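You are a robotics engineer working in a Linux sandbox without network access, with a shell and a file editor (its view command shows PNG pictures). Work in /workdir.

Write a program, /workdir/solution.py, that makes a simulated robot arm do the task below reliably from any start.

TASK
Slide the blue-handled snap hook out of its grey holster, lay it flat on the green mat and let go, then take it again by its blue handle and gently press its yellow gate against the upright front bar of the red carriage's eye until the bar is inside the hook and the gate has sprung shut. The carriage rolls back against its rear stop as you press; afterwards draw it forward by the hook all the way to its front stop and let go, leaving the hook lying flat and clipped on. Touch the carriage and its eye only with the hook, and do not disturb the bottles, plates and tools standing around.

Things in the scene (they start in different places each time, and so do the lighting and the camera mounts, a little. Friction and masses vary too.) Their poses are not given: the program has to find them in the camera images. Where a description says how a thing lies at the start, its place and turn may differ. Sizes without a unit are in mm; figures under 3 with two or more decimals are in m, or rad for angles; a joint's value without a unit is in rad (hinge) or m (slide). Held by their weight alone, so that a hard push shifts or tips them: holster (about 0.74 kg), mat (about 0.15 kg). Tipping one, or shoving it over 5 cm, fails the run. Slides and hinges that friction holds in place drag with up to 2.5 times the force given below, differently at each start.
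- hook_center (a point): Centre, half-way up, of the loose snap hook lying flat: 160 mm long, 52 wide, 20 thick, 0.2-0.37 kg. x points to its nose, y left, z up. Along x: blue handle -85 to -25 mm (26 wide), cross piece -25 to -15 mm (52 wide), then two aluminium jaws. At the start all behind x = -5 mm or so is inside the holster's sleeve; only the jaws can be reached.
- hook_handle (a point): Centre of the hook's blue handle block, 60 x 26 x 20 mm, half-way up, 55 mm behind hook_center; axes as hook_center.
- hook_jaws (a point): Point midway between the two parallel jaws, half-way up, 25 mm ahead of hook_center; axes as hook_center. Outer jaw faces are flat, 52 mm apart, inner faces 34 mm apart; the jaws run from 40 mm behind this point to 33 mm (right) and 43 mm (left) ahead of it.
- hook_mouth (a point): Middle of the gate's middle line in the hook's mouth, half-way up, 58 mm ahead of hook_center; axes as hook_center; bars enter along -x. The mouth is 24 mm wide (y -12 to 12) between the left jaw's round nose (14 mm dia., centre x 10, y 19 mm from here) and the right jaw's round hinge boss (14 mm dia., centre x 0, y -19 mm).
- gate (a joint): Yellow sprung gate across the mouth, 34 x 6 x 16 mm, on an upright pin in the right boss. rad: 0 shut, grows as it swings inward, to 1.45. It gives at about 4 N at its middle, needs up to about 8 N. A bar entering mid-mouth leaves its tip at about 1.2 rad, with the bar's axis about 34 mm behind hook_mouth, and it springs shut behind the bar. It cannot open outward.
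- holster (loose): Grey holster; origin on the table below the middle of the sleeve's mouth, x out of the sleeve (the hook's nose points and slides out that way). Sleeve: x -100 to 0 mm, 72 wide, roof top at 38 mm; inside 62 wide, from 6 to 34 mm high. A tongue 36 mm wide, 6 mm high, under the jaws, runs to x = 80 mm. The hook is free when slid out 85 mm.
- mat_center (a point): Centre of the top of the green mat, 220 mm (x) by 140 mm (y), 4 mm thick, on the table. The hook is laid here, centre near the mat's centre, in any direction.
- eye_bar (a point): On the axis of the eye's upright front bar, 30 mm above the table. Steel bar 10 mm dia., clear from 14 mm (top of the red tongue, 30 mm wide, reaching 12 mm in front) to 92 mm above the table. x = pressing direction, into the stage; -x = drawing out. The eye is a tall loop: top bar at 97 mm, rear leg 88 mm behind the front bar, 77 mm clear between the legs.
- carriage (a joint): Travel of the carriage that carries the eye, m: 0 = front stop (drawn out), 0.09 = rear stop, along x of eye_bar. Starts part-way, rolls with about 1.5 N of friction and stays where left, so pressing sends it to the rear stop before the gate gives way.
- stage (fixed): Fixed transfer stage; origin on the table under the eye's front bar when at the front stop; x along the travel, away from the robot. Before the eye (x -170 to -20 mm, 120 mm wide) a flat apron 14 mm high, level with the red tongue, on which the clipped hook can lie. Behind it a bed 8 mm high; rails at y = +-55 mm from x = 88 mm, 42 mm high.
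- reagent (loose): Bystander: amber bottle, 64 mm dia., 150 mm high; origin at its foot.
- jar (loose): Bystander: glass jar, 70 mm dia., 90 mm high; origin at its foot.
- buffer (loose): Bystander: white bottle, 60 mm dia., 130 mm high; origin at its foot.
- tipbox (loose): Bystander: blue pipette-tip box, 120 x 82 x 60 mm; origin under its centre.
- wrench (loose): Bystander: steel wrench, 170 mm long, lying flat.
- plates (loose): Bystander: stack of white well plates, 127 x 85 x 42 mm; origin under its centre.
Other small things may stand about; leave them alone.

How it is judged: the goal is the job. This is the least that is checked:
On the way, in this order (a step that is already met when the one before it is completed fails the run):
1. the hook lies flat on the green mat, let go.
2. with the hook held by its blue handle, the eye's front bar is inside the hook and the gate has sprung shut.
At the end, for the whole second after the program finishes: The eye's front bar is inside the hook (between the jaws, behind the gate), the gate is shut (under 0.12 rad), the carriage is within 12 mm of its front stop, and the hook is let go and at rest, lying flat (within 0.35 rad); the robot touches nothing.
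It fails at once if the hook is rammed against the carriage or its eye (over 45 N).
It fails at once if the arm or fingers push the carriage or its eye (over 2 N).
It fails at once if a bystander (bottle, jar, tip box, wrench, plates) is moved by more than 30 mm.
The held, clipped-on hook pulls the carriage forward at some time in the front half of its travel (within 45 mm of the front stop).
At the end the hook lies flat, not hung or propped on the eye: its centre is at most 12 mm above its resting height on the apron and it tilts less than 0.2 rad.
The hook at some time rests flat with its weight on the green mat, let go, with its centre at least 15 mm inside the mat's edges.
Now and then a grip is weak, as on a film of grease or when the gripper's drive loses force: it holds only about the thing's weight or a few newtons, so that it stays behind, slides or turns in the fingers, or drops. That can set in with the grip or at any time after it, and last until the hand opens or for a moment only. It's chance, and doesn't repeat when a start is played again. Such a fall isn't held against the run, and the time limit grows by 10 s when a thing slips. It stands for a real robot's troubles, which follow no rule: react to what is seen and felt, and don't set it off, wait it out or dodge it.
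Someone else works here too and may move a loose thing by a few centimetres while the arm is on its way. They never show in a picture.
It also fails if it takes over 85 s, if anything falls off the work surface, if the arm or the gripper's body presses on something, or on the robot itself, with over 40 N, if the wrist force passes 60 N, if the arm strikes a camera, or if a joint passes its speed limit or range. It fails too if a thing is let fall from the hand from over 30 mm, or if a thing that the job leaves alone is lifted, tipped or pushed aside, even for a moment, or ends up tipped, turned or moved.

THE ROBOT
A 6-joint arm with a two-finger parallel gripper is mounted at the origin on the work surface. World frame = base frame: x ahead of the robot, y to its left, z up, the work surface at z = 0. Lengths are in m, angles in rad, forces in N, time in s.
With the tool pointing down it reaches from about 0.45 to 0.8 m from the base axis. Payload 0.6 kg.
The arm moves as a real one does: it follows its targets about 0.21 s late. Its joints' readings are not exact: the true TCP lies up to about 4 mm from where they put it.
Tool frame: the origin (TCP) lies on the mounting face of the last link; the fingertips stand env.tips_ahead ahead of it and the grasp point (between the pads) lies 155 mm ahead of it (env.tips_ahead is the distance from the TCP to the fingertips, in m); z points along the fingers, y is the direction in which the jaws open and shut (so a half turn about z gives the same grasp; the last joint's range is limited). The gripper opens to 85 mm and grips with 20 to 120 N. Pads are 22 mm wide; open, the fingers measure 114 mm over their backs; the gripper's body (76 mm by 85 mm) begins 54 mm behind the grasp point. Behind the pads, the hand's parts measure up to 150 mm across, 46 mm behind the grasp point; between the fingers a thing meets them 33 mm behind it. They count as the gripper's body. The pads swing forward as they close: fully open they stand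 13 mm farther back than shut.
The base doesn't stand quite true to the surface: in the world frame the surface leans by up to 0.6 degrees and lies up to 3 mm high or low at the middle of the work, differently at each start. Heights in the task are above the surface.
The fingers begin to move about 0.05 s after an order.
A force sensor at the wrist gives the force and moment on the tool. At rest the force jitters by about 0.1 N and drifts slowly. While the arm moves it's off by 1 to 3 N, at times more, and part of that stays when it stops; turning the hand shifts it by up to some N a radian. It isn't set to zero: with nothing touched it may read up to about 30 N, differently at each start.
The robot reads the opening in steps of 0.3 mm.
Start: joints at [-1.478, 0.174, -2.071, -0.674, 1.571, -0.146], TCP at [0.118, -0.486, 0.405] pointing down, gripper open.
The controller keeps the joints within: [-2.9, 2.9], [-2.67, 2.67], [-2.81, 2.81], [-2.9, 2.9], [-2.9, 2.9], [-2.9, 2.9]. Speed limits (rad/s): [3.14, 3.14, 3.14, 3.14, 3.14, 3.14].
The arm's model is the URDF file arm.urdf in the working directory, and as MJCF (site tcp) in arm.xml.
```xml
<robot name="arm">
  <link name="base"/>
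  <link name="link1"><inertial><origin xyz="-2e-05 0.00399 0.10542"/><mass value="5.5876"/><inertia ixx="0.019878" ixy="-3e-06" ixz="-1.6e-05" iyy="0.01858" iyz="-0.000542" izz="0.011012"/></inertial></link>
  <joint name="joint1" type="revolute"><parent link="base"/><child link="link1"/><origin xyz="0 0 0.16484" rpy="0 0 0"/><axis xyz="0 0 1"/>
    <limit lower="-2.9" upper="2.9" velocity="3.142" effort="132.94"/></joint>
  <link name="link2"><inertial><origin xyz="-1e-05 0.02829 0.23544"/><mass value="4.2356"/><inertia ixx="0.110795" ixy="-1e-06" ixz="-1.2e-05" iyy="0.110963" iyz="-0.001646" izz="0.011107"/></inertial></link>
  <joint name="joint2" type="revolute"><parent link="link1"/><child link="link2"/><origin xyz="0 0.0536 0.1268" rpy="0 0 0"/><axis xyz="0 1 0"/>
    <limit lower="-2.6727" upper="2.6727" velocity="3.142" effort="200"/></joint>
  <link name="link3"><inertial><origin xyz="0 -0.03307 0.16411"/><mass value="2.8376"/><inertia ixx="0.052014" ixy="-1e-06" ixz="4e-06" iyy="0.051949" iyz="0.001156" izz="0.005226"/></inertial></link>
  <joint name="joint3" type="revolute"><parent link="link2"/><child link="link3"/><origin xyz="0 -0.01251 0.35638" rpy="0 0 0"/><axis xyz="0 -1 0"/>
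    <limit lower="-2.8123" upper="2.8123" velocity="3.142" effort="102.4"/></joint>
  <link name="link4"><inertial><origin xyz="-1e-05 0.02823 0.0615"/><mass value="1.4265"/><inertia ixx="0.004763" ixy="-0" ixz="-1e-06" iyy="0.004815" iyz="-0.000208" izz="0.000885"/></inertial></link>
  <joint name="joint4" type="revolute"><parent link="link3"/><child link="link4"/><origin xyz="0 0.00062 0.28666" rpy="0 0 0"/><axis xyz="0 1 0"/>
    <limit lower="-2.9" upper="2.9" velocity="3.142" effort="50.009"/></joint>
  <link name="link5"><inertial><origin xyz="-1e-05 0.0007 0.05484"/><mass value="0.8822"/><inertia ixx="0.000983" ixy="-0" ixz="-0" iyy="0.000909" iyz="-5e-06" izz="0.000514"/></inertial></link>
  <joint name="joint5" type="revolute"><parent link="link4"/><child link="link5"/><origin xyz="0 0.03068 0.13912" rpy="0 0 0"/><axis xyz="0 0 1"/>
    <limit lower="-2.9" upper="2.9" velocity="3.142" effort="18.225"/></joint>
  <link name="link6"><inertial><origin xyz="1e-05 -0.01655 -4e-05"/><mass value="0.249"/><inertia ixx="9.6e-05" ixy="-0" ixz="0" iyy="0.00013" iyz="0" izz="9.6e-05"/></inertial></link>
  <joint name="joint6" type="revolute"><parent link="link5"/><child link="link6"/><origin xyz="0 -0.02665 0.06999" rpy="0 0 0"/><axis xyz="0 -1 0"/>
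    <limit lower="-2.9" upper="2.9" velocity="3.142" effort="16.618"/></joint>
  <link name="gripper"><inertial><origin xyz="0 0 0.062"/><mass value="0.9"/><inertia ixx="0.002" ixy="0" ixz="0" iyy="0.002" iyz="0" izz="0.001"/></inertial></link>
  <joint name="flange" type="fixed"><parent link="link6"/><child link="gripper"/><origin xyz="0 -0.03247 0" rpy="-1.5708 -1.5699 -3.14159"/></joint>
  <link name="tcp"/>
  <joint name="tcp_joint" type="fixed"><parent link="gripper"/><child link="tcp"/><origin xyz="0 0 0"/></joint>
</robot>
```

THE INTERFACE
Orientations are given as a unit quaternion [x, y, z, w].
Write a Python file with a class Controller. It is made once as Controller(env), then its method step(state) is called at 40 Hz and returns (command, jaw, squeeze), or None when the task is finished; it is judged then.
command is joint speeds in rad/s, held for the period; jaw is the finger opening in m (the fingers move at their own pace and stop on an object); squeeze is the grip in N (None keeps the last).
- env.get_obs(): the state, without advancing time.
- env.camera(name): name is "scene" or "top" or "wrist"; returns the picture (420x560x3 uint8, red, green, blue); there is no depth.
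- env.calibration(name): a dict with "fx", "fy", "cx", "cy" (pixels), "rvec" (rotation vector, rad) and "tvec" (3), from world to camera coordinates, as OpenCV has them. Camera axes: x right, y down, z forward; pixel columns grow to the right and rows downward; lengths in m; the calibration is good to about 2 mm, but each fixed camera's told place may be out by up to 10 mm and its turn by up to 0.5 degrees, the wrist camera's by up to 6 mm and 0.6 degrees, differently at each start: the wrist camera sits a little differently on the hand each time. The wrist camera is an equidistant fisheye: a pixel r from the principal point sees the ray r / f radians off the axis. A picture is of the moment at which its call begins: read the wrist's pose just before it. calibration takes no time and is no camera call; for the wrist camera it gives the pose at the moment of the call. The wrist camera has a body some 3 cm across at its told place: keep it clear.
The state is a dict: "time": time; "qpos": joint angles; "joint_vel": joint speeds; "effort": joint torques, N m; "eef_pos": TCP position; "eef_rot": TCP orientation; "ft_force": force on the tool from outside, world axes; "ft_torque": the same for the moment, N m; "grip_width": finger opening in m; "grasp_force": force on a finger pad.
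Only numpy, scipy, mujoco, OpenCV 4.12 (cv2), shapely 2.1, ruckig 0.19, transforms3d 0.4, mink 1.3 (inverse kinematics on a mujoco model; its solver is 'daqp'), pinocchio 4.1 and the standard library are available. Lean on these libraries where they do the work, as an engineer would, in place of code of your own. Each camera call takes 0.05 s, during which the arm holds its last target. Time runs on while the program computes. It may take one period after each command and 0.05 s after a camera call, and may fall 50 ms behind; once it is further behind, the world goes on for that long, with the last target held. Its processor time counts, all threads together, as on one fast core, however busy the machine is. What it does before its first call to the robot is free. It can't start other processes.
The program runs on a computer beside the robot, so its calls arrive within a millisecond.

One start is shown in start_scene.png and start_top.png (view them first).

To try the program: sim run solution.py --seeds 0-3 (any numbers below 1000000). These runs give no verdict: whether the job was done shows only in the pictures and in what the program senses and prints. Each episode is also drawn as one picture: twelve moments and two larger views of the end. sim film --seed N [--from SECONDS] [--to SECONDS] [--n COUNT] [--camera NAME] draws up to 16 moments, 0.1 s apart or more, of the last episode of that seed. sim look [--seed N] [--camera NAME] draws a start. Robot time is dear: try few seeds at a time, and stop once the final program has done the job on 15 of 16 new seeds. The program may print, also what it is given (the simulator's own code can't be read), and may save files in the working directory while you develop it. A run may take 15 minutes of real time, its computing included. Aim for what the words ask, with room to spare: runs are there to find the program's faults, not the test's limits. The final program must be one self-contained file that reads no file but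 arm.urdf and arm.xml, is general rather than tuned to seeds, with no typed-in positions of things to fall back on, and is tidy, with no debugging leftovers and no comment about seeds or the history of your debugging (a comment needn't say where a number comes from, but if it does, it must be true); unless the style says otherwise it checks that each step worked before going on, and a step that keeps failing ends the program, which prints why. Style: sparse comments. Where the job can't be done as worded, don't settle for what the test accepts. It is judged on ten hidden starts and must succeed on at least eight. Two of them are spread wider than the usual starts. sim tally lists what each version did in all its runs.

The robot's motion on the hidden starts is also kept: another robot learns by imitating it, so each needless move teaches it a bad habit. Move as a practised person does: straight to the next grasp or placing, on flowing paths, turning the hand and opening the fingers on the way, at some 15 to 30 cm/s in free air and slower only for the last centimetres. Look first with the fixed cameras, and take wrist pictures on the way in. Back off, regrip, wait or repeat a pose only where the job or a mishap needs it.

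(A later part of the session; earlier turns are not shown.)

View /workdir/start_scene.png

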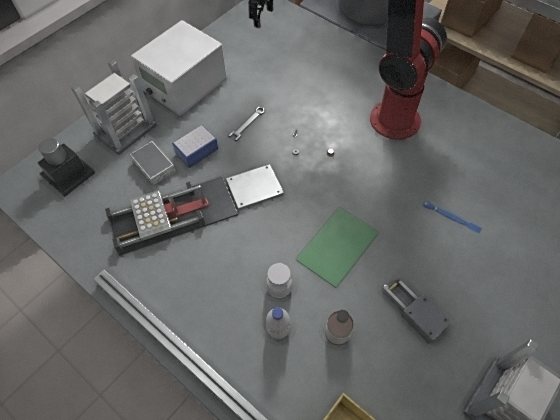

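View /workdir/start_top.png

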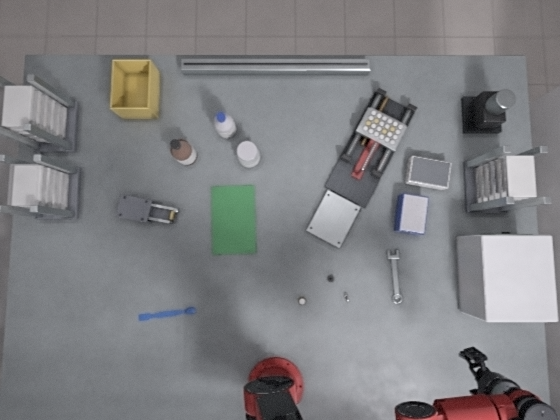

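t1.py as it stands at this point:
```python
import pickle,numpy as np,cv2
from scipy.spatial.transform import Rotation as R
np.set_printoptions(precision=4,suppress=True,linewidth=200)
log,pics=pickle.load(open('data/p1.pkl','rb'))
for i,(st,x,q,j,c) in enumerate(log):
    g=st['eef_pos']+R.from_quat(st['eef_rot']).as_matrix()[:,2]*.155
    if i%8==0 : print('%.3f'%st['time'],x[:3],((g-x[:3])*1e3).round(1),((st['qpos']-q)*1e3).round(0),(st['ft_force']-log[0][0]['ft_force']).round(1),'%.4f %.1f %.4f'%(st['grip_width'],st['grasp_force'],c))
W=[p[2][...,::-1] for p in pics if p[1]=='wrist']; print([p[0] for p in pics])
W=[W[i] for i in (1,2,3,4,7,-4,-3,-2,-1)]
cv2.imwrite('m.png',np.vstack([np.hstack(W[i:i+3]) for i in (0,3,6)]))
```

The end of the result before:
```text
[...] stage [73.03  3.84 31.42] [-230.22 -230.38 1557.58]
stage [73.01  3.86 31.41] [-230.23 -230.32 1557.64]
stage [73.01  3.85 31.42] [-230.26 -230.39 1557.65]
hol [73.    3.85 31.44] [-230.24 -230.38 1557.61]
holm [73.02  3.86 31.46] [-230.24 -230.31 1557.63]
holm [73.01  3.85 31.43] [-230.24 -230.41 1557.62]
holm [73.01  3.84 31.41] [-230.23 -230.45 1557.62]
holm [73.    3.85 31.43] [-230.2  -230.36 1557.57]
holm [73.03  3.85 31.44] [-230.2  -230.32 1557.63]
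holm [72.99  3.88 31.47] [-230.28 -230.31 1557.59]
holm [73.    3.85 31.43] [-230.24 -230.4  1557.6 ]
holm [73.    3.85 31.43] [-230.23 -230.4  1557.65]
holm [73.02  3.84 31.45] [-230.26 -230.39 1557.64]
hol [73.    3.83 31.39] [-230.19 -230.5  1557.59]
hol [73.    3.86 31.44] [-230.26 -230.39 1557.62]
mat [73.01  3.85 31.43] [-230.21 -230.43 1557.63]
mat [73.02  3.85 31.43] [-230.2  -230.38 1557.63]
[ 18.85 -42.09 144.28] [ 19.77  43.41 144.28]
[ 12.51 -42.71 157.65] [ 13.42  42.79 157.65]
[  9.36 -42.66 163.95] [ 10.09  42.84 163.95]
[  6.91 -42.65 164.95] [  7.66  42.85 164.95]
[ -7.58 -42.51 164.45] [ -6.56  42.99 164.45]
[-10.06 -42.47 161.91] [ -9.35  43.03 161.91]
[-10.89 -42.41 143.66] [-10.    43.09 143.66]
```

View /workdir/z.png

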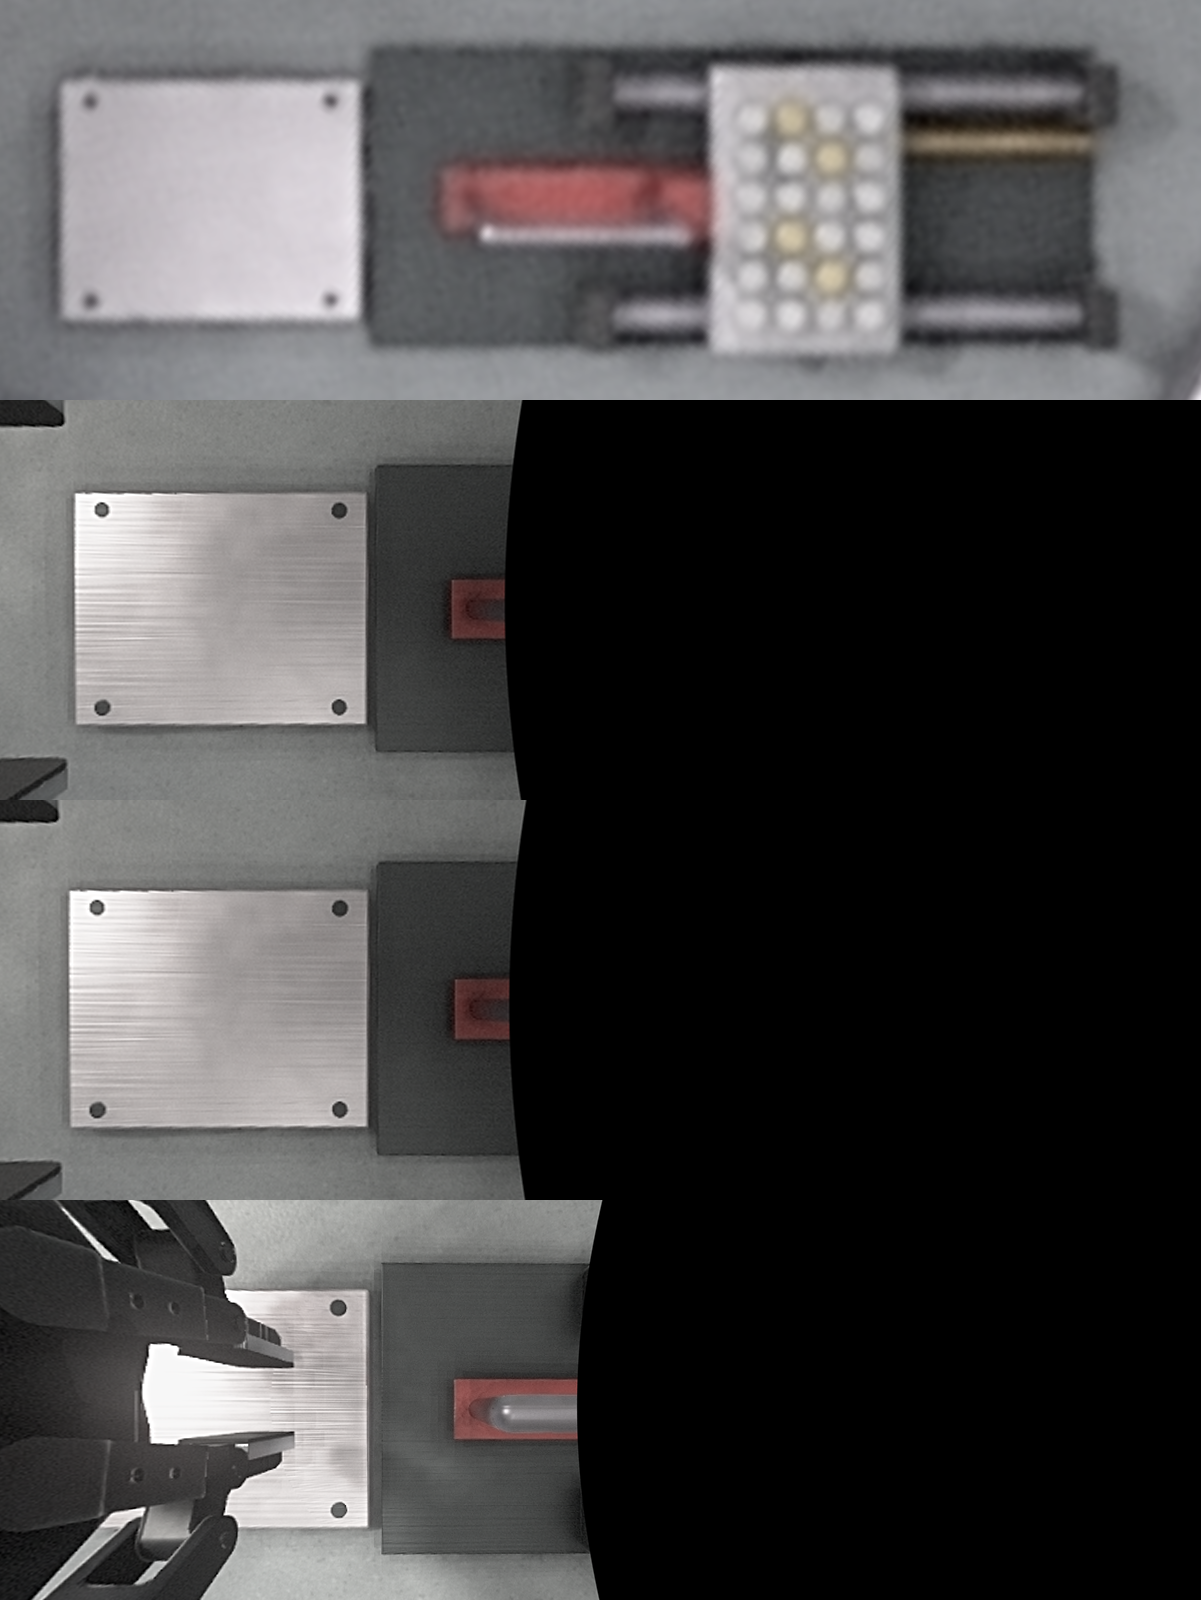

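```bash
cd /workdir; cat > part1.py <<'E'
"""Take the snap hook from its holster, regrip it on the mat, clip it on and draw the carriage."""
import cv2
import mink
import mujoco
import numpy as np
import ruckig
from scipy.spatial.transform import Rotation
from shapely import MultiPoint

cv2.setNumThreads(1)

MM = 1e-3
UP = np.array([0.0, 0.0, 1.0])

PERIOD = 0.025
CAMERA_TIME = 0.05
LAG = 0.21
GRASP_AHEAD = 0.155
FULL_OPEN = 0.085

HOOK_HALF = 0.010
MOUTH_X = 0.058
HOLSTER_FLOOR = 0.006
MAT_TOP = 0.004
APRON_TOP = 0.014
TRAVEL = 0.090


# ---------------------------------------------------------------- geometry

def pose(position=(0, 0, 0), yaw=0.0, pitch=0.0):
    T = np.eye(4)
    T[:3, :3] = Rotation.from_euler("ZY", [yaw, pitch]).as_matrix()
    T[:3, 3] = position
    return T


def planar_poses(xs, ys, yaws):
    x, y, yaw = (a.ravel() for a in np.meshgrid(xs, ys, yaws))
    T = np.tile(np.eye(4), (len(x), 1, 1))
    T[:, :3, :3] = Rotation.from_rotvec(np.outer(yaw, UP)).as_matrix()
    T[:, 0, 3], T[:, 1, 3] = x, y
    return T


def apply(T, points):
    return np.asarray(points) @ T[:3, :3].T + T[:3, 3]


def relative(frame, T):
    return np.linalg.solve(frame, T)


def yaw_of(T):
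    return np.arctan2(T[1, 0], T[0, 0])


def pitch_of(T):
    return -np.arcsin(T[2, 0])


def tilt_of(T):
    return np.arccos(min(1.0, T[2, 2]))


def wrap(angle, period=2 * np.pi):
    return (angle + period / 2) % period - period / 2


# The hand frame lies at the grasp point, with z up the fingers and x towards the wrist camera.
TCP_TO_HAND = pose((0, 0, GRASP_AHEAD)) @ np.diag([1.0, -1.0, -1.0, 1.0])


def hand_pose(state):
    T = pose(state["eef_pos"])
    T[:3, :3] = Rotation.from_quat(state["eef_rot"]).as_matrix()
    return T @ TCP_TO_HAND


# ---------------------------------------------------------------- vision

WHITE, DARK, YELLOW, BLUE, RED, GREEN = range(6)
COLOURS = {
    WHITE: lambda r, g, b: np.minimum(r, (g + b) / 2),
    DARK: lambda r, g, b: -(r + g + b) / 3,
    YELLOW: lambda r, g, b: np.minimum(r, g) - b,
    BLUE: lambda r, g, b: b - np.maximum(r, g),
    RED: lambda r, g, b: r - np.maximum(g, b),
    GREEN: lambda r, g, b: g - np.maximum(r, b),
}
LOG_LEVELS = np.log(np.arange(256, dtype=np.float32) + 30)


class View:
    """A picture with its camera model."""

    def __init__(self, image, calibration):
        self.image = cv2.LUT(cv2.GaussianBlur(image, (3, 3), 0.6), LOG_LEVELS)
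        self.focal = np.array([calibration["fx"], calibration["fy"]])
        self.centre = np.array([calibration["cx"], calibration["cy"]])
        T = pose(np.ravel(calibration["tvec"]))
        T[:3, :3] = Rotation.from_rotvec(np.ravel(calibration["rvec"])).as_matrix()
        self.camera = np.linalg.inv(T)

    def flatten(self, q):
        return q[..., :2] / q[..., 2:]

    def unflatten(self, xy):
        return np.c_[xy, np.ones(len(xy))]

    def project(self, points):
        q = (points - self.camera[:3, 3]) @ self.camera[:3, :3]
        return self.flatten(q) * self.focal + self.centre

    def on_plane(self, pixels, z):
        rays = self.unflatten((pixels - self.centre) / self.focal) @ self.camera[:3, :3].T
        return self.camera[:3, 3] + rays * (z - self.camera[2, 3]) / rays[:, 2:]

    def sees(self, points, pixels):
        rows, columns = self.image.shape[:2]
        u, v = pixels[..., 0], pixels[..., 1]
        return (u > 4) & (v > 4) & (u < columns - 5) & (v < rows - 5)

    def sample(self, pixels, colours):
        """Strength of colours[j] at pixels[i, j]."""
        rgb = cv2.remap(self.image, np.ascontiguousarray(pixels, np.float32), None,
                        cv2.INTER_LINEAR, borderMode=cv2.BORDER_REPLICATE)
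        values = np.empty(rgb.shape[:2])
        for colour in np.unique(colours):
            own = colours == colour
            values[:, own] = COLOURS[colour](*np.moveaxis(rgb[:, own], 2, 0))
        return values

    def blobs(self, colour, level, z, least, most):
        """Centres, on the plane at height z, of patches of a colour with an area in range (mm^2)."""
        mask = (COLOURS[colour](*cv2.split(self.image)) > level).astype(np.uint8)
        _, _, stats, pixels = cv2.connectedComponentsWithStats(mask)
        centres, right, below = (self.on_plane(pixels[1:] + d, z) for d in ((0, 0), (1, 0), (0, 1)))
        areas = stats[1:, 4] * np.abs(np.cross(right - centres, below - centres)[:, 2]) / MM**2
        reach = np.hypot(centres[:, 0], centres[:, 1])
        return centres[(areas > least) & (areas < most) & (reach > 0.3) & (reach < 0.95)]


class WristView(View):
    """A fisheye picture, partly hidden by the hand."""

    def __init__(self, image, calibration, state, mount=None):
        super().__init__(image, calibration)
        self.hand, self.opening, self.mount = hand_pose(state), state["grip_width"], mount
        if mount is not None:
            self.camera = self.hand @ mount

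    def flatten(self, q):
        r = np.hypot(q[..., :1], q[..., 1:2]) + 1e-12
        return q[..., :2] / r * np.arctan2(r, q[..., 2:])

    def unflatten(self, xy):
        angle = np.linalg.norm(xy, axis=1, keepdims=True)
        return np.c_[xy * np.sinc(angle / np.pi), np.cos(angle)]

    def sees(self, points, pixels):
        framed = super().sees(points, pixels)
        if self.mount is None:
            return framed
        lens = self.mount[:3, 3]
        rays = (points - self.hand[:3, 3]) @ self.hand[:3, :3] - lens
        at_tips = lens + rays * (-0.014 - lens[2]) / rays[..., 2:]
        x, y = at_tips[..., 0], np.abs(at_tips[..., 1])
        return framed & ((x > 0.014) | ((x > -0.035) & (y < self.opening / 2 - 0.003)))


def edge(start, end, z, colour, count, foot=None):
    """Samples of a level edge (mm) with the colour on its left; foot: its wall shares the colour."""
    start, end = np.array(start, float), np.array(end, float)
    dx, dy = (end - start) / np.linalg.norm(end - start)
    return [((*p, z), (dx, dy, 0), (dy, -dx, 0), 0 if foot is None else z - foot, colour)
            for p in np.linspace(start, end, count)]


def strip(x0, x1, y0, y1, z, colour, count, foot=None):
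    return (edge((x0, y0), (x1, y0), z, colour, count, foot)
            + edge((x1, y1), (x0, y1), z, colour, count, foot))


def arc(x, y, radius, z, colour, degrees):
    return [((x + radius * np.cos(a), y + radius * np.sin(a), z), (-np.sin(a), np.cos(a), 0),
             (np.cos(a), np.sin(a), 0), 0, colour) for a in np.radians(degrees)]


class Outline:
    """A thing's edges, sampled: point, tangent, outward normal, wall height, inner colour."""

    def __init__(self, samples):
        points, self.tangents, self.normals, walls, self.colours = map(np.array, zip(*samples))
        self.points, self.walls = points * MM, walls * MM

    def search(self, view, poses, margin):
        """The one of the poses with the best contrast across the edges, and its score (up to 1)."""
        turns, origins = poses[:, :3, :3].transpose(0, 2, 1), poses[:, None, :3, 3]
        sides = []
        for offset in (margin, -margin):
            points = (self.points + offset * self.normals) @ turns + origins
            pixels = view.project(points)
            sides.append(view.sample(pixels, self.colours))
        scores = (np.tanh((sides[1] - sides[0]) / 0.15) * view.sees(points, pixels)).mean(axis=1)
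        return poses[scores.argmax()], scores.max()

    def silhouette(self, view, T):
        lens = relative(T, view.camera)[:3, 3]
        facing = ((lens - self.points) * self.normals).sum(axis=1) > 0
        return self.points - np.outer(self.walls * facing, UP)

    def match(self, view, T, points, reach):
        """For each sample: the nearby edge pixel, the normal, and whether it was found and in view."""
        world = apply(T, points)
        pixels = view.project(world)
        along = view.project(apply(T, points + MM * self.tangents)) - pixels
        outward = view.project(apply(T, points + MM * self.normals)) - pixels
        normals = along[:, ::-1] * (1, -1) / np.linalg.norm(along, axis=1, keepdims=True)
        normals *= np.sign((normals * outward).sum(axis=1, keepdims=True))
        steps = np.arange(-reach - 2, reach + 3.0)
        profile = view.sample(pixels + steps[:, None, None] * normals, self.colours)
        drop, steps = profile[:-2] - profile[2:], steps[2:-2]
        peaks = drop[1:-1] * ((drop[1:-1] >= drop[:-2]) & (drop[1:-1] > drop[2:]))
        best = (peaks * np.exp(-0.5 * (steps / reach) ** 2)[:, None]).argmax(axis=0)
        each = np.arange(len(points))
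        before, peak, after = (drop[best + i, each] for i in range(3))
        fraction = (after - before) / np.maximum(2 * (2 * peak - before - after), 1e-6)
        targets = pixels + (steps[best] + np.clip(fraction, -0.5, 0.5))[:, None] * normals
        seen = view.sees(world, pixels)
        return targets, normals, seen & (peaks[best, each] > 0.05), seen

    def fit(self, view, start, spread, reaches=(7, 4, 2, 2)):
        """Refine a pose, given its spread (mm and mrad); also the share of seen edges that agree."""
        def moved(p):
            T = np.eye(4)
            T[:3, :3], T[:3, 3] = cv2.Rodrigues(p[3:])[0], p[:3]
            return start @ T

        def misses(p):
            return ((view.project(apply(moved(p), points)) - targets) * normals).sum(axis=1)

        p = np.zeros(6)
        prior = np.diag(1 / (np.array(spread) * MM) ** 2)
        for reach in reaches:
            points = self.silhouette(view, moved(p))
            targets, normals, found, seen = self.match(view, moved(p), points, reach)
            r = misses(p)
            J = np.stack([(misses(p + 1e-5 * d) - r) / 1e-5 for d in np.eye(6)], axis=1)
            for scale in (reach, reach / 2, reach / 4):
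                weighted = J.T * found / (1 + (r / scale) ** 2)
                change = -np.linalg.solve(weighted @ J + prior, weighted @ r + prior @ p)
                p, r = p + change, r + J @ change
        return moved(p), (found & (np.abs(r) < 1.2)).sum() / max(seen.sum(), len(seen) / 4)


JAW_EDGES = (strip(0, 58, 17, 26, 10, WHITE, 10) + strip(0, 52, -26, -17, 10, WHITE, 10)
             + arc(68, 19, 7, 10, WHITE, range(-90, 120, 30))
             + edge((55, 9), (55, -9), 8, YELLOW, 7, -8) + edge((61, -9), (61, 9), 8, YELLOW, 7, -8))
JAWS = Outline(JAW_EDGES)
HOOK = Outline(JAW_EDGES + strip(-80, -29, -13, 13, 10, BLUE, 9, -10)
               + edge((-85, 9), (-85, -9), 10, BLUE, 4, -10))
MAT = Outline(strip(-100, 100, -70, 70, 0, GREEN, 14, -4)
              + edge((110, -60), (110, 60), 0, GREEN, 10, -4)
              + edge((-110, 60), (-110, -60), 0, GREEN, 10, -4))
STAGE = Outline(strip(-165, -25, -60, 60, 14, WHITE, 14) + edge((-20, -55), (-20, 55), 14, WHITE, 14)
                + edge((-170, 55), (-170, -55), 14, WHITE, 8)
                + strip(-10, 80, -75, 75, 8, DARK, 12, 0) + strip(260, 320, -75, 75, 8, DARK, 4, 0))
TONGUE_FRONT_EDGE = edge((-12, 12), (-12, -12), 14, RED, 10, 9)
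TONGUE_FRONT = Outline(TONGUE_FRONT_EDGE)
TONGUE = Outline(TONGUE_FRONT_EDGE + strip(-9, 30, -15, 15, 14, RED, 8, 9))


def find_mount(view, tips_ahead):
    """The wrist camera's true pose in the hand frame, from the outline of the fully open pads."""
    tip = (GRASP_AHEAD - tips_ahead) / MM + 13
    samples = []
    for side in (-1, 1):
        y = side * view.opening / 2 / MM
        samples += [((x, y, tip), (1, 0, 0), (0, 0, -1), 0, DARK) for x in range(-6, 7, 2)]
        samples += [((-10.5, y, tip + z), (0, 0, 1), (-1, 0, 0), 0, DARK) for z in range(5, 20, 2)]
        samples += [((11, y + side * d, tip + 3), (0, 1, 0), (1, 0, 0), 0, DARK) for d in range(1, 6)]
    pads = Outline(samples)
    offsets = np.arange(-10, 11) * MM
    hand, _ = pads.search(view, view.hand @ planar_poses(offsets, offsets, [0]), 3 * MM)
    hand, quality = pads.fit(view, hand, (5, 5, 5, 3, 3, 6), (8, 6, 3, 2))
    return relative(hand if quality > 0.6 else view.hand, view.camera)


def search_around(view, outline, centres, anchor, xs, ys, turn_step, margin):
    """Best pose, at any turn, that has the outline's anchor point near one of the centres."""
    turns = planar_poses([0], [0], np.radians(np.arange(0, 360, turn_step)))
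    local = (turns[:, None] @ planar_poses(xs, ys, [0])).reshape(-1, 4, 4) @ pose(-np.array(anchor))
    found = [outline.search(view, pose(centre) @ local, margin) for centre in centres]
    return max(found, key=lambda f: f[1], default=(None, 0.0))


def search_hook(view, outline, z, near=None):
    level = 0.1 if near is None else 0.22
    gates = view.blobs(YELLOW, level, z + 0.008, 30, 700)
    if near is not None:
        distances = np.linalg.norm(gates - apply(near, (MOUTH_X, 0, 0)), axis=1)
        gates = gates[distances.argsort()[:2]]
    return search_around(view, outline, gates, (MOUTH_X, 0, 0.008), [0], [-2 * MM, 0, 2 * MM], 4, 3 * MM)


def find_hook(views, outline, z):
    T, score = max((search_hook(view, outline, z) for view in views), key=lambda f: f[1])
    return T if score > 0.35 else None


def find_mat(views):
    for view in views:
        centres = view.blobs(GREEN, 0.12, MAT_TOP, 12000, 45000)
        T, score = search_around(view, MAT, centres, (0, 0, 0), [0], [0], 3, 8 * MM)
        if score > 0.5:
            return MAT.fit(view, T, (20, 20, 0.1, 0.1, 0.1, 100))[0]
    return None


def find_stage(views):
    for view in views:
        centres = view.blobs(RED, 0.2, APRON_TOP, 600, 6000)
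        T, score = search_around(view, STAGE, centres, (0, 0, APRON_TOP),
                                 np.arange(-160, -20, 7) * MM, [-5 * MM, 0, 5 * MM], 3, 5 * MM)
        if score > 0.4:
            return STAGE.fit(view, T, (20, 20, 0.1, 0.1, 0.1, 100), (3, 2, 2))[0]
    return None


def find_travel(view, stage):
    poses = stage @ planar_poses(np.arange(-0.006, TRAVEL + 0.008, MM), [0], [0])
    T, score = TONGUE_FRONT.search(view, poses, 2 * MM)
    if score < 0.4:
        return None
    return relative(stage, TONGUE_FRONT.fit(view, T, (5, 0.1, 0.1, 0.1, 0.1, 0.1), (5, 2))[0])[0, 3]
E
cat > dev.py <<'E'
import numpy as np,cv2
np.set_printoptions(precision=1,suppress=True,linewidth=200)
from scipy.spatial.transform import Rotation
def fmt(T): return None if T is None else '%s %s'%((T[:3,3]*1e3).round(1),Rotation.from_matrix(T[:3,:3]).as_euler('ZYX',degrees=True).round(1))
def draw(img,view,o,T,f=2,col=(0,0,255)):
    if T is None: return
    P=o.silhouette(view,T)@T[:3,:3].T+T[:3,3]; px=view.project(P)
    for p,s in zip(px,view.sees(P,px)):
        if abs(p).max()<2000: cv2.circle(img,tuple(int(round(x)) for x in (p+.5)*f-.5),1,col if s else (255,0,255),-1)
E
cat > t4.py <<'E'
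from part1 import *; from dev import *; import pickle,time
log,pics=pickle.load(open('data/p1.pkl','rb'))
V=[View(p[2],p[3]) for p in pics[:2]]
for v in V:
    t=time.time(); h=search_hook(v,JAWS,.016);t1=time.time(); m=find_mat([v]); s=find_stage([v]); print(fmt(h[0]),h[1],fmt(m),fmt(s),find_travel(v,s),t1-t,time.time()-t1)
h=h[0]
p=pics[2]; v=WristView(p[2],p[3],p[4]); mount=find_mount(v,.1734); print(fmt(relative(v.hand,v.camera)),fmt(mount))
for i in range(12):
    v=WristView(cv2.imread(f'looks/wrist_{i}.png')[...,::-1].copy(),p[3],p[4]); print(i,fmt(find_mount(v,.1734)))
for p in pics[3:]:
    t=time.time();v=WristView(p[2],p[3],p[4],mount)
    if p[0][:3]=='hol':
        T,sc=search_hook(v,JAWS,.016,h); T,q=JAWS.fit(v,T,(10,10,8,5,5,100)); e=''
    elif p[0]=='mat':
        o=np.arange(-48,49,8)*MM; T,sc=MAT.search(v,m@planar_poses(o,o,[0]),.006); T,q=MAT.fit(v,T,(10,10,8,5,5,100),(14,7,3,2)); e=''
    else:
        o=np.arange(-24,25,3)*MM; T,sc=STAGE.search(v,s@planar_poses(o,o,[0]),.003); T,q=STAGE.fit(v,T,(10,10,8,5,5,20)); e=find_travel(v,T); e=(e,fmt(relative(T,TONGUE.fit(v,T@pose((e,0,0)),(5,5,.1,.1,.1,.1))[0])))
    print(p[0],fmt(T),'%.2f %.2f %.3f'%(sc,q,time.time()-t),e)
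out=[]
for i in range(37):
    im=cv2.imread(f'looks/top_{i}.png'); v=View(im[...,::-1].copy(),pics[0][3])
    g=v.blobs(YELLOW,.1,.024,30,700); sc=sorted([round(float(search_around(v,JAWS,[c],(MOUTH_X,0,.008),[0],[-.002,0,.002],4,.003)[1]),2) for c in g])[::-1]
    h=find_hook([v],JAWS,.016);s=find_stage([v]);m=find_mat([v]); print(i,sc[:3],fmt(h),fmt(m),fmt(s),s is not None and find_travel(v,s))
E
python3 t4.py
```

```text
[634.5 236.3  16. ] [-108.    0.    0.] 0.7797993993254457 [450.  181.4   4. ] [ 0.6  0.  -0. ] [ 605.  -186.2   -0. ] [27.8 -0.   0. ] 0.02922375443279165 0.012081146240234375 0.10440874099731445
[630.5 240.6  16. ] [-104.    0.    0.] 0.8084943131690857 None [ 603.2 -191.4    0. ] [28.4  0.  -0. ] None 0.04120063781738281 0.07038497924804688
[ 73.   -3.8 123.6] [-89.9   0.  163.2] [ 72.8  -4.1 127.9] [-90.3  -0.  163.2]
0 [ 77.   -2.4 121.4] [-90.4  -0.1 163.2]
1 [ 76.2  -8.1 122.3] [-90.2  -0.  163.2]
2 [ 78.2  -2.8 123.9] [-89.8   0.  163.2]
3 [ 73.4  -3.9 120.7] [-90.2  -0.  163.2]
4 [ 72.8  -4.1 127.9] [-90.3  -0.  163.2]
5 [ 69.7  -2.2 125.8] [-89.8   0.  163.2]
6 [ 74.   -2.3 119.1] [-90.3  -0.  163.2]
7 [ 74.   -5.8 121.7] [-90.3  -0.  163.2]
8 [ 75.4  -5.7 122.1] [-89.7   0.1 163.2]
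9 [ 74.   -1.6 122. ] [-90.1   0.  163.2]
10 [ 77.4  -7.8 126. ] [-90.3  -0.  163.2]
11 [ 78.7  -2.1 125.1] [-89.9   0.  163.2]
stage [ 610.6 -189.8   -3.1] [27.5 -0.2  0. ] 0.76 1.00 0.008 (np.float64(0.035155092788891146), '[35.2 -1.3  0. ] [-0.  0.  0.]')
numpy/linalg/_linalg.py:2431: RuntimeWarning: invalid value encountered in det
  r = _umath_linalg.det(a, signature=signature)
Traceback (most recent call last):
  File "/workdir/t4.py", line 17, in <module>
    o=np.arange(-24,25,3)*MM; T,sc=STAGE.search(v,s@planar_poses(o,o,[0]),.003); T,q=STAGE.fit(v,T,(10,10,8,5,5,20)); e=find_travel(v,T); e=(e,fmt(relative(T,TONGUE.fit(v,T@pose((e,0,0)),(5,5,.1,.1,.1,.1))[0])))
                                                                                                                                               ~~~^^^^^^^^^^^^^^^^^^^^^^^^^^^^^^^^^^^^^^^^^^^^^^^^^^^^^^^^^^^^^^^^
  File "/workdir/dev.py", line 4, in fmt
    def fmt(T): return None if T is None else '%s %s'%((T[:3,3]*1e3).round(1),Rotation.from_matrix(T[:3,:3]).as_euler('ZYX',degrees=True).round(1))
                                                                              ~~~~~~~~~~~~~~~~~~~~^^^^^^^^^^
  File "scipy/spatial/transform/_rotation.pyx", line 1159, in scipy.spatial.transform._rotation.Rotation.from_matrix
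numpy.linalg.LinAlgError: SVD did not converge
```

```bash
cd /workdir; sed -i 's/e=(e,fmt/e=e and (e,fmt/' t4.py; python3 t4.py | tail -n +16; python3 -c "
from part1 import *; from dev import *; import pickle,time
log,pics=pickle.load(open('data/p1.pkl','rb'))
v=View(*pics[1][2:4]); c=v.blobs(GREEN,.12,.004,1000,1e6);print(c*1e3, search_around(v, MAT, c, (0, 0, 0), [0], [0], 3, 8 * MM)[1], v.blobs(GREEN,.12,.004,12000,45000))
s=find_stage([v]); print(TONGUE_FRONT.search(v,s@planar_poses(np.arange(0,.09,.001),[0],[0]),.002)[1])"
```

```text
stage [ 610.6 -189.8   -3.1] [27.5 -0.2  0. ] 0.76 1.00 0.012 (np.float64(0.035155092788891146), '[35.2 -1.3  0. ] [-0.  0.  0.]')
stage [ 611.1 -189.8   -2. ] [27.4 -0.1  0.1] 0.57 0.96 0.008 None
stage [ 610.2 -189.5   -1. ] [27.6  0.   0. ] 0.51 0.84 0.011 (np.float64(0.034516734388287285), '[34.6 -0.3  0. ] [ 0. -0. -0.]')
hol [640.5 238.   13.2] [-107.5   -0.    -0. ] 0.97 1.00 0.011 
holm [640.5 238.   13.3] [-107.5   -0.    -0. ] 0.96 1.00 0.010 
holm [640.4 238.   13.8] [-107.6   -0.    -0. ] 0.97 1.00 0.010 
holm [640.2 237.7  13.8] [-107.5   -0.    -0. ] 0.98 0.98 0.010 
holm [640.4 237.9  13.7] [-107.5   -0.    -0. ] 0.98 1.00 0.010 
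holm [640.3 238.   13.3] [-107.4    0.    -0. ] 0.98 0.95 0.007 
holm [640.4 237.9  13.3] [-107.5    0.1   -0. ] 0.98 0.89 0.008 
holm [640.4 237.9  13.3] [-107.6    0.1   -0. ] 0.98 0.92 0.008 
holm [640.3 238.   13.1] [-107.5    0.1   -0. ] 0.98 0.90 0.007 
holm [640.3 238.   12.9] [-107.4    0.1   -0. ] 0.98 0.90 0.007 
hol [640.3 238.   12.9] [-107.4    0.1   -0. ] 0.98 0.89 0.007 
hol [640.  237.1  13.4] [-107.2   -0.    -0. ] 0.97 0.87 0.007 
[[459.9 181.5   4. ]] 0.4422899399964819 [[0.5 0.2 0. ]]
0.3677845626520234
Traceback (most recent call last):
  File "/workdir/t4.py", line 15, in <module>
    o=np.arange(-48,49,8)*MM; T,sc=MAT.search(v,m@planar_poses(o,o,[0]),.006); T,q=MAT.fit(v,T,(10,10,8,5,5,100),(14,7,3,2)); e=''
                                                ~^~~~~~~~~~~~~~~~~~~~~~
ValueError: matmul: Input operand 0 does not have enough dimensions (has 0, gufunc core with signature (n?,k),(k,m?)->(n?,m?) requires 1)
```

```bash
cd /workdir; python3 - <<'E'
s=open('part1.py').read()
s=s.replace("""def find_mat(views):
""","""def find_mat(views):
    offsets = np.arange(-24, 25, 12) * MM
""").replace("(0, 0, 0), [0], [0], 3, 8 * MM)","(0, 0, 0), offsets, offsets, 4, 8 * MM)")
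open('part1.py','w').write(s)
E
python3 t4.py | tail -n +31
```

```text
mat [453.6 179.3   3.2] [ 0.3  0.  -0. ] 0.45 1.00 0.004 
mat [455.5 178.7   4.2] [-0.   0.1 -0. ] 0.56 1.00 0.004 
0 [0.78, 0.46, 0.44] [542.7 403.5  16. ] [-100.    0.    0.] [524.  151.8   4. ] [ 2.9 -0.   0. ] [ 612.5 -216.2    0. ] [-27.6  -0.   -0. ] 0.06702621200263369
1 [0.76, 0.22, 0.2] [390.8 431.   16. ] [-100.    0.    0.] [387.  175.6   4. ] [2.4 0.  0. ] [527.2 -87.1   0. ] [34.6 -0.  -0. ] 0.03908368407229295
2 [0.79, 0.49, 0.45] [460.4 318.2  16. ] [-92.   0.   0.] [424.2  99.8   4. ] [ 4.1 -0.   0. ] [ 560.4 -177.5   -0. ] [-18.9   0.   -0. ] 0.027156463146354903
3 [0.74, 0.47, 0.46] [452.3 220.3  16. ] [-92.   0.   0.] [453.3  11.1   4. ] [175.7   0.   -0. ] [ 543.  -205.2   -0. ] [20.1 -0.   0. ] 0.05143640194604417
4 [0.78, 0.37, 0.36] [634.5 236.3  16. ] [-108.    0.    0.] [450.  181.4   4. ] [ 0.6  0.  -0. ] [ 605.  -186.2   -0. ] [27.8 -0.   0. ] 0.02922375443279165
5 [0.81, 0.46, 0.42] [461.  462.1  16. ] [-92.   0.   0.] [430.3  55.7   4. ] [176.1   0.   -0. ] [ 611.  -109.3    0. ] [ 4.7 -0.  -0. ] 0.02709323878312706
6 [0.74, 0.41, 0.4] [441.9 339.1  16. ] [-112.    0.    0.] [527.9  42.8   4. ] [ 2. -0.  0.] [ 598.6 -219.8    0. ] [ 3. -0. -0.] None
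7 [0.73, 0.53, 0.48] [453.9 397.   16. ] [-80.   0.   0.] [546.7 113.2   4. ] [174.   0.  -0.] [ 595.7 -161.5    0. ] [-23.6  -0.   -0. ] 0.048144752769635486
8 [0.75, 0.44, 0.4] [525.9 353.7  16. ] [-108.    0.    0.] [540.9 102.6   4. ] [174.7   0.   -0. ] [ 568.9 -143.9    0. ] [ 2.8 -0.   0. ] 0.06037874256213354
9 [0.77, 0.53, 0.42] [531.5 288.6  16. ] [-108.    0.    0.] [592.4 109.2   4. ] [176.5   0.   -0. ] [ 639.4 -148.    -0. ] [21.3 -0.  -0. ] 0.05225618366760345
10 [0.74, 0.51, 0.49] [637.4 281.3  16. ] [-92.   0.   0.] [453.7 193.2   4. ] [-1.6  0.  -0. ] [ 665.2 -158.    -0. ] [-25.3  -0.    0. ] 0.04742085165740971
11 [0.71, 0.45, 0.43] [561.4 303.   16. ] [-88.   0.   0.] [532.7 -41.    4. ] [6.3 0.  0. ] [ 570.5 -226.8   -0. ] [-1.2 -0.   0. ] 0.03235710221270746
12 [0.78, 0.44, 0.43] [463.2 427.1  16. ] [-108.    0.    0.] [424.7 196.4   4. ] [ 5. -0.  0.] [ 507.7 -169.9    0. ] [-29.9  -0.    0. ] 0.041390031828663736
13 [0.8, 0.38, 0.36] [521.2 335.   16. ] [-108.    0.    0.] [556.7  51.1   4. ] [ 5.9 -0.  -0. ] [ 605.2 -237.8    0. ] [-20.3  -0.   -0. ] 0.029415546935040563
14 [0.77, 0.36] [601.6 299.5  16. ] [-84.   0.   0.] [452.5  48.9   4. ] [174.4   0.   -0. ] [ 638.5 -217.6    0. ] [-11.7  -0.   -0. ] 0.056780967358344356
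15 [0.76, 0.27] [518.5 349.6  16. ] [-92.   0.   0.] [461.7 109.7   4. ] [-0.7 -0.   0. ] None False
16 [0.65, 0.51, 0.44] [505.6 265.2  16. ] [-104.    0.    0.] [414.2  92.1   4. ] [176.3   0.    0. ] [ 598.6 -172.2    0. ] [ 0.2 -0.   0. ] 0.05012647926177951
17 [0.8, 0.51, 0.45] [479.1 256.2  16. ] [-112.    0.    0.] [474.6  48.5   4. ] [ 3.6 -0.   0. ] [ 545.6 -204.4    0. ] [-12.3  -0.   -0. ] 0.05155096241529038
18 [0.77, 0.4, 0.39] [585.6 280.3  16. ] [-80.   0.   0.] [497.5  15.6   4. ] [-1.3 -0.   0. ] [ 624.6 -189.8    0. ] [-7.9 -0.  -0. ] 0.0676037243044854
19 [0.75, 0.34, 0.34] [566.8 304.3  16. ] [-96.   0.   0.] [404.8 133.1   4. ] [-1.5  0.   0. ] [ 529.4 -179.3    0. ] [ 3.7 -0.  -0. ] 0.04039772366534962
20 [0.77, 0.5, 0.49] [475.6 309.2  16. ] [-108.    0.    0.] [593.  106.2   4. ] [175.5   0.   -0. ] [ 633.8 -137.2   -0. ] [ 2.8 -0.   0. ] 0.06597645338551208
21 [0.79, 0.46, 0.45] [398.6 303.   16. ] [-108.    0.    0.] [467. 121.   4.] [176.7   0.   -0. ] [503.4 -71.5   0. ] [ 1.7 -0.  -0. ] 0.028769146765435197
22 [0.76, 0.51, 0.49] [483.5 426.1  16. ] [-96.   0.   0.] [582.6 105.6   4. ] [ 5.9 -0.   0. ] [ 627.9 -191.7    0. ] [-23.3  -0.   -0. ] 0.038471275424574694
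23 [0.79, 0.4, 0.39] [453.1 329.4  16. ] [-108.    0.    0.] [570.  145.8   4. ] [ 2.2 -0.  -0. ] [616.5 -49.7   0. ] [-9.4 -0.  -0. ] 0.05290531238669073
24 [0.81, 0.48, 0.46] [527.7 299.7  16. ] [-104.    0.    0.] [485.5  95.5   4. ] [ 3.1 -0.   0. ] [ 539.4 -140.5    0. ] [-3.  0. -0.] 0.038242497774737004
25 [0.78, 0.41] [522.2 268.3  16. ] [-96.   0.   0.] [530.2  37.6   4. ] [177.7  -0.    0. ] [ 599.9 -275.8   -0. ] [13.2 -0.  -0. ] 0.027122328275349928
26 [0.74, 0.47, 0.45] [447.2 396.5  16. ] [-76.   0.   0.] [544.1 202.2   4. ] [ 0.2 -0.  -0. ] [ 623.3 -221.    -0. ] [24.2 -0.   0. ] 0.05821388014643222
27 [0.77, 0.34] [526.5 422.4  16. ] [-76.   0.   0.] [472.  124.9   4. ] [ 1.2 -0.   0. ] [591.  -71.8   0. ] [ 3.2 -0.  -0. ] 0.05013906353350945
28 [0.76] [447.6 369.2  16. ] [-84.   0.   0.] [390.4 148.2   4. ] [ 0.5 -0.  -0. ] [ 612.6 -181.1    0. ] [-28.6  -0.   -0. ] 0.029490930476522865
29 [0.75, 0.47, 0.46] [421.6 265.   16. ] [-72.   0.   0.] [470.9  48.3   4. ] [176.4   0.   -0. ] [ 606.  -252.6    0. ] [-30.4  -0.   -0. ] 0.032297968588875306
30 [0.77, 0.43, 0.42] [492.7 317.7  16. ] [-76.   0.   0.] [437.9  59.    4. ] [ 1.4 -0.   0. ] [ 609.7 -238.5    0. ] [15.1  0.  -0. ] 0.05974358734664972
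31 [0.75, 0.5, 0.45] [467.8 295.9  16. ] [-88.   0.   0.] [507.1  94.6   4. ] [ 4.9  0.  -0. ] [612.1 -92.6  -0. ] [ 0.6 -0.   0. ] 0.05238768312113911
32 [0.77, 0.43, 0.41] [473.2 275.3  16. ] [-88.   0.   0.] [460.2  58.8   4. ] [ 5.8 -0.   0. ] [ 534.9 -156.3    0. ] [-14.5  -0.   -0. ] 0.05432127860857735
33 [0.79, 0.47, 0.47] [448.3 279.4  16. ] [-108.    0.    0.] [571.2  68.    4. ] [175.9   0.   -0. ] [ 600.2 -270.8    0. ] [-1.4  0.  -0. ] 0.05445919652189973
34 [0.78, 0.4] [620.1 294.   16. ] [-84.   0.   0.] [457.1  60.7   4. ] [-0.1  0.   0. ] [ 599.  -170.3   -0. ] [-18.9  -0.   -0. ] 0.045488053696215405
35 [0.76, 0.45, 0.42] [484.4 327.2  16. ] [-76.   0.   0.] [437.8  -7.2   4. ] [ 4.9 -0.   0. ] [ 615.1 -287.4    0. ] [19.4  0.  -0. ] 0.03325002978718939
36 [0.77] [524.7 416.9  16. ] [-88.   0.   0.] [439.4 124.4   4. ] [-3. -0.  0.] [ 591.  -234.6    0. ] [-25.6  -0.    0. ] 0.05593697746458859
```

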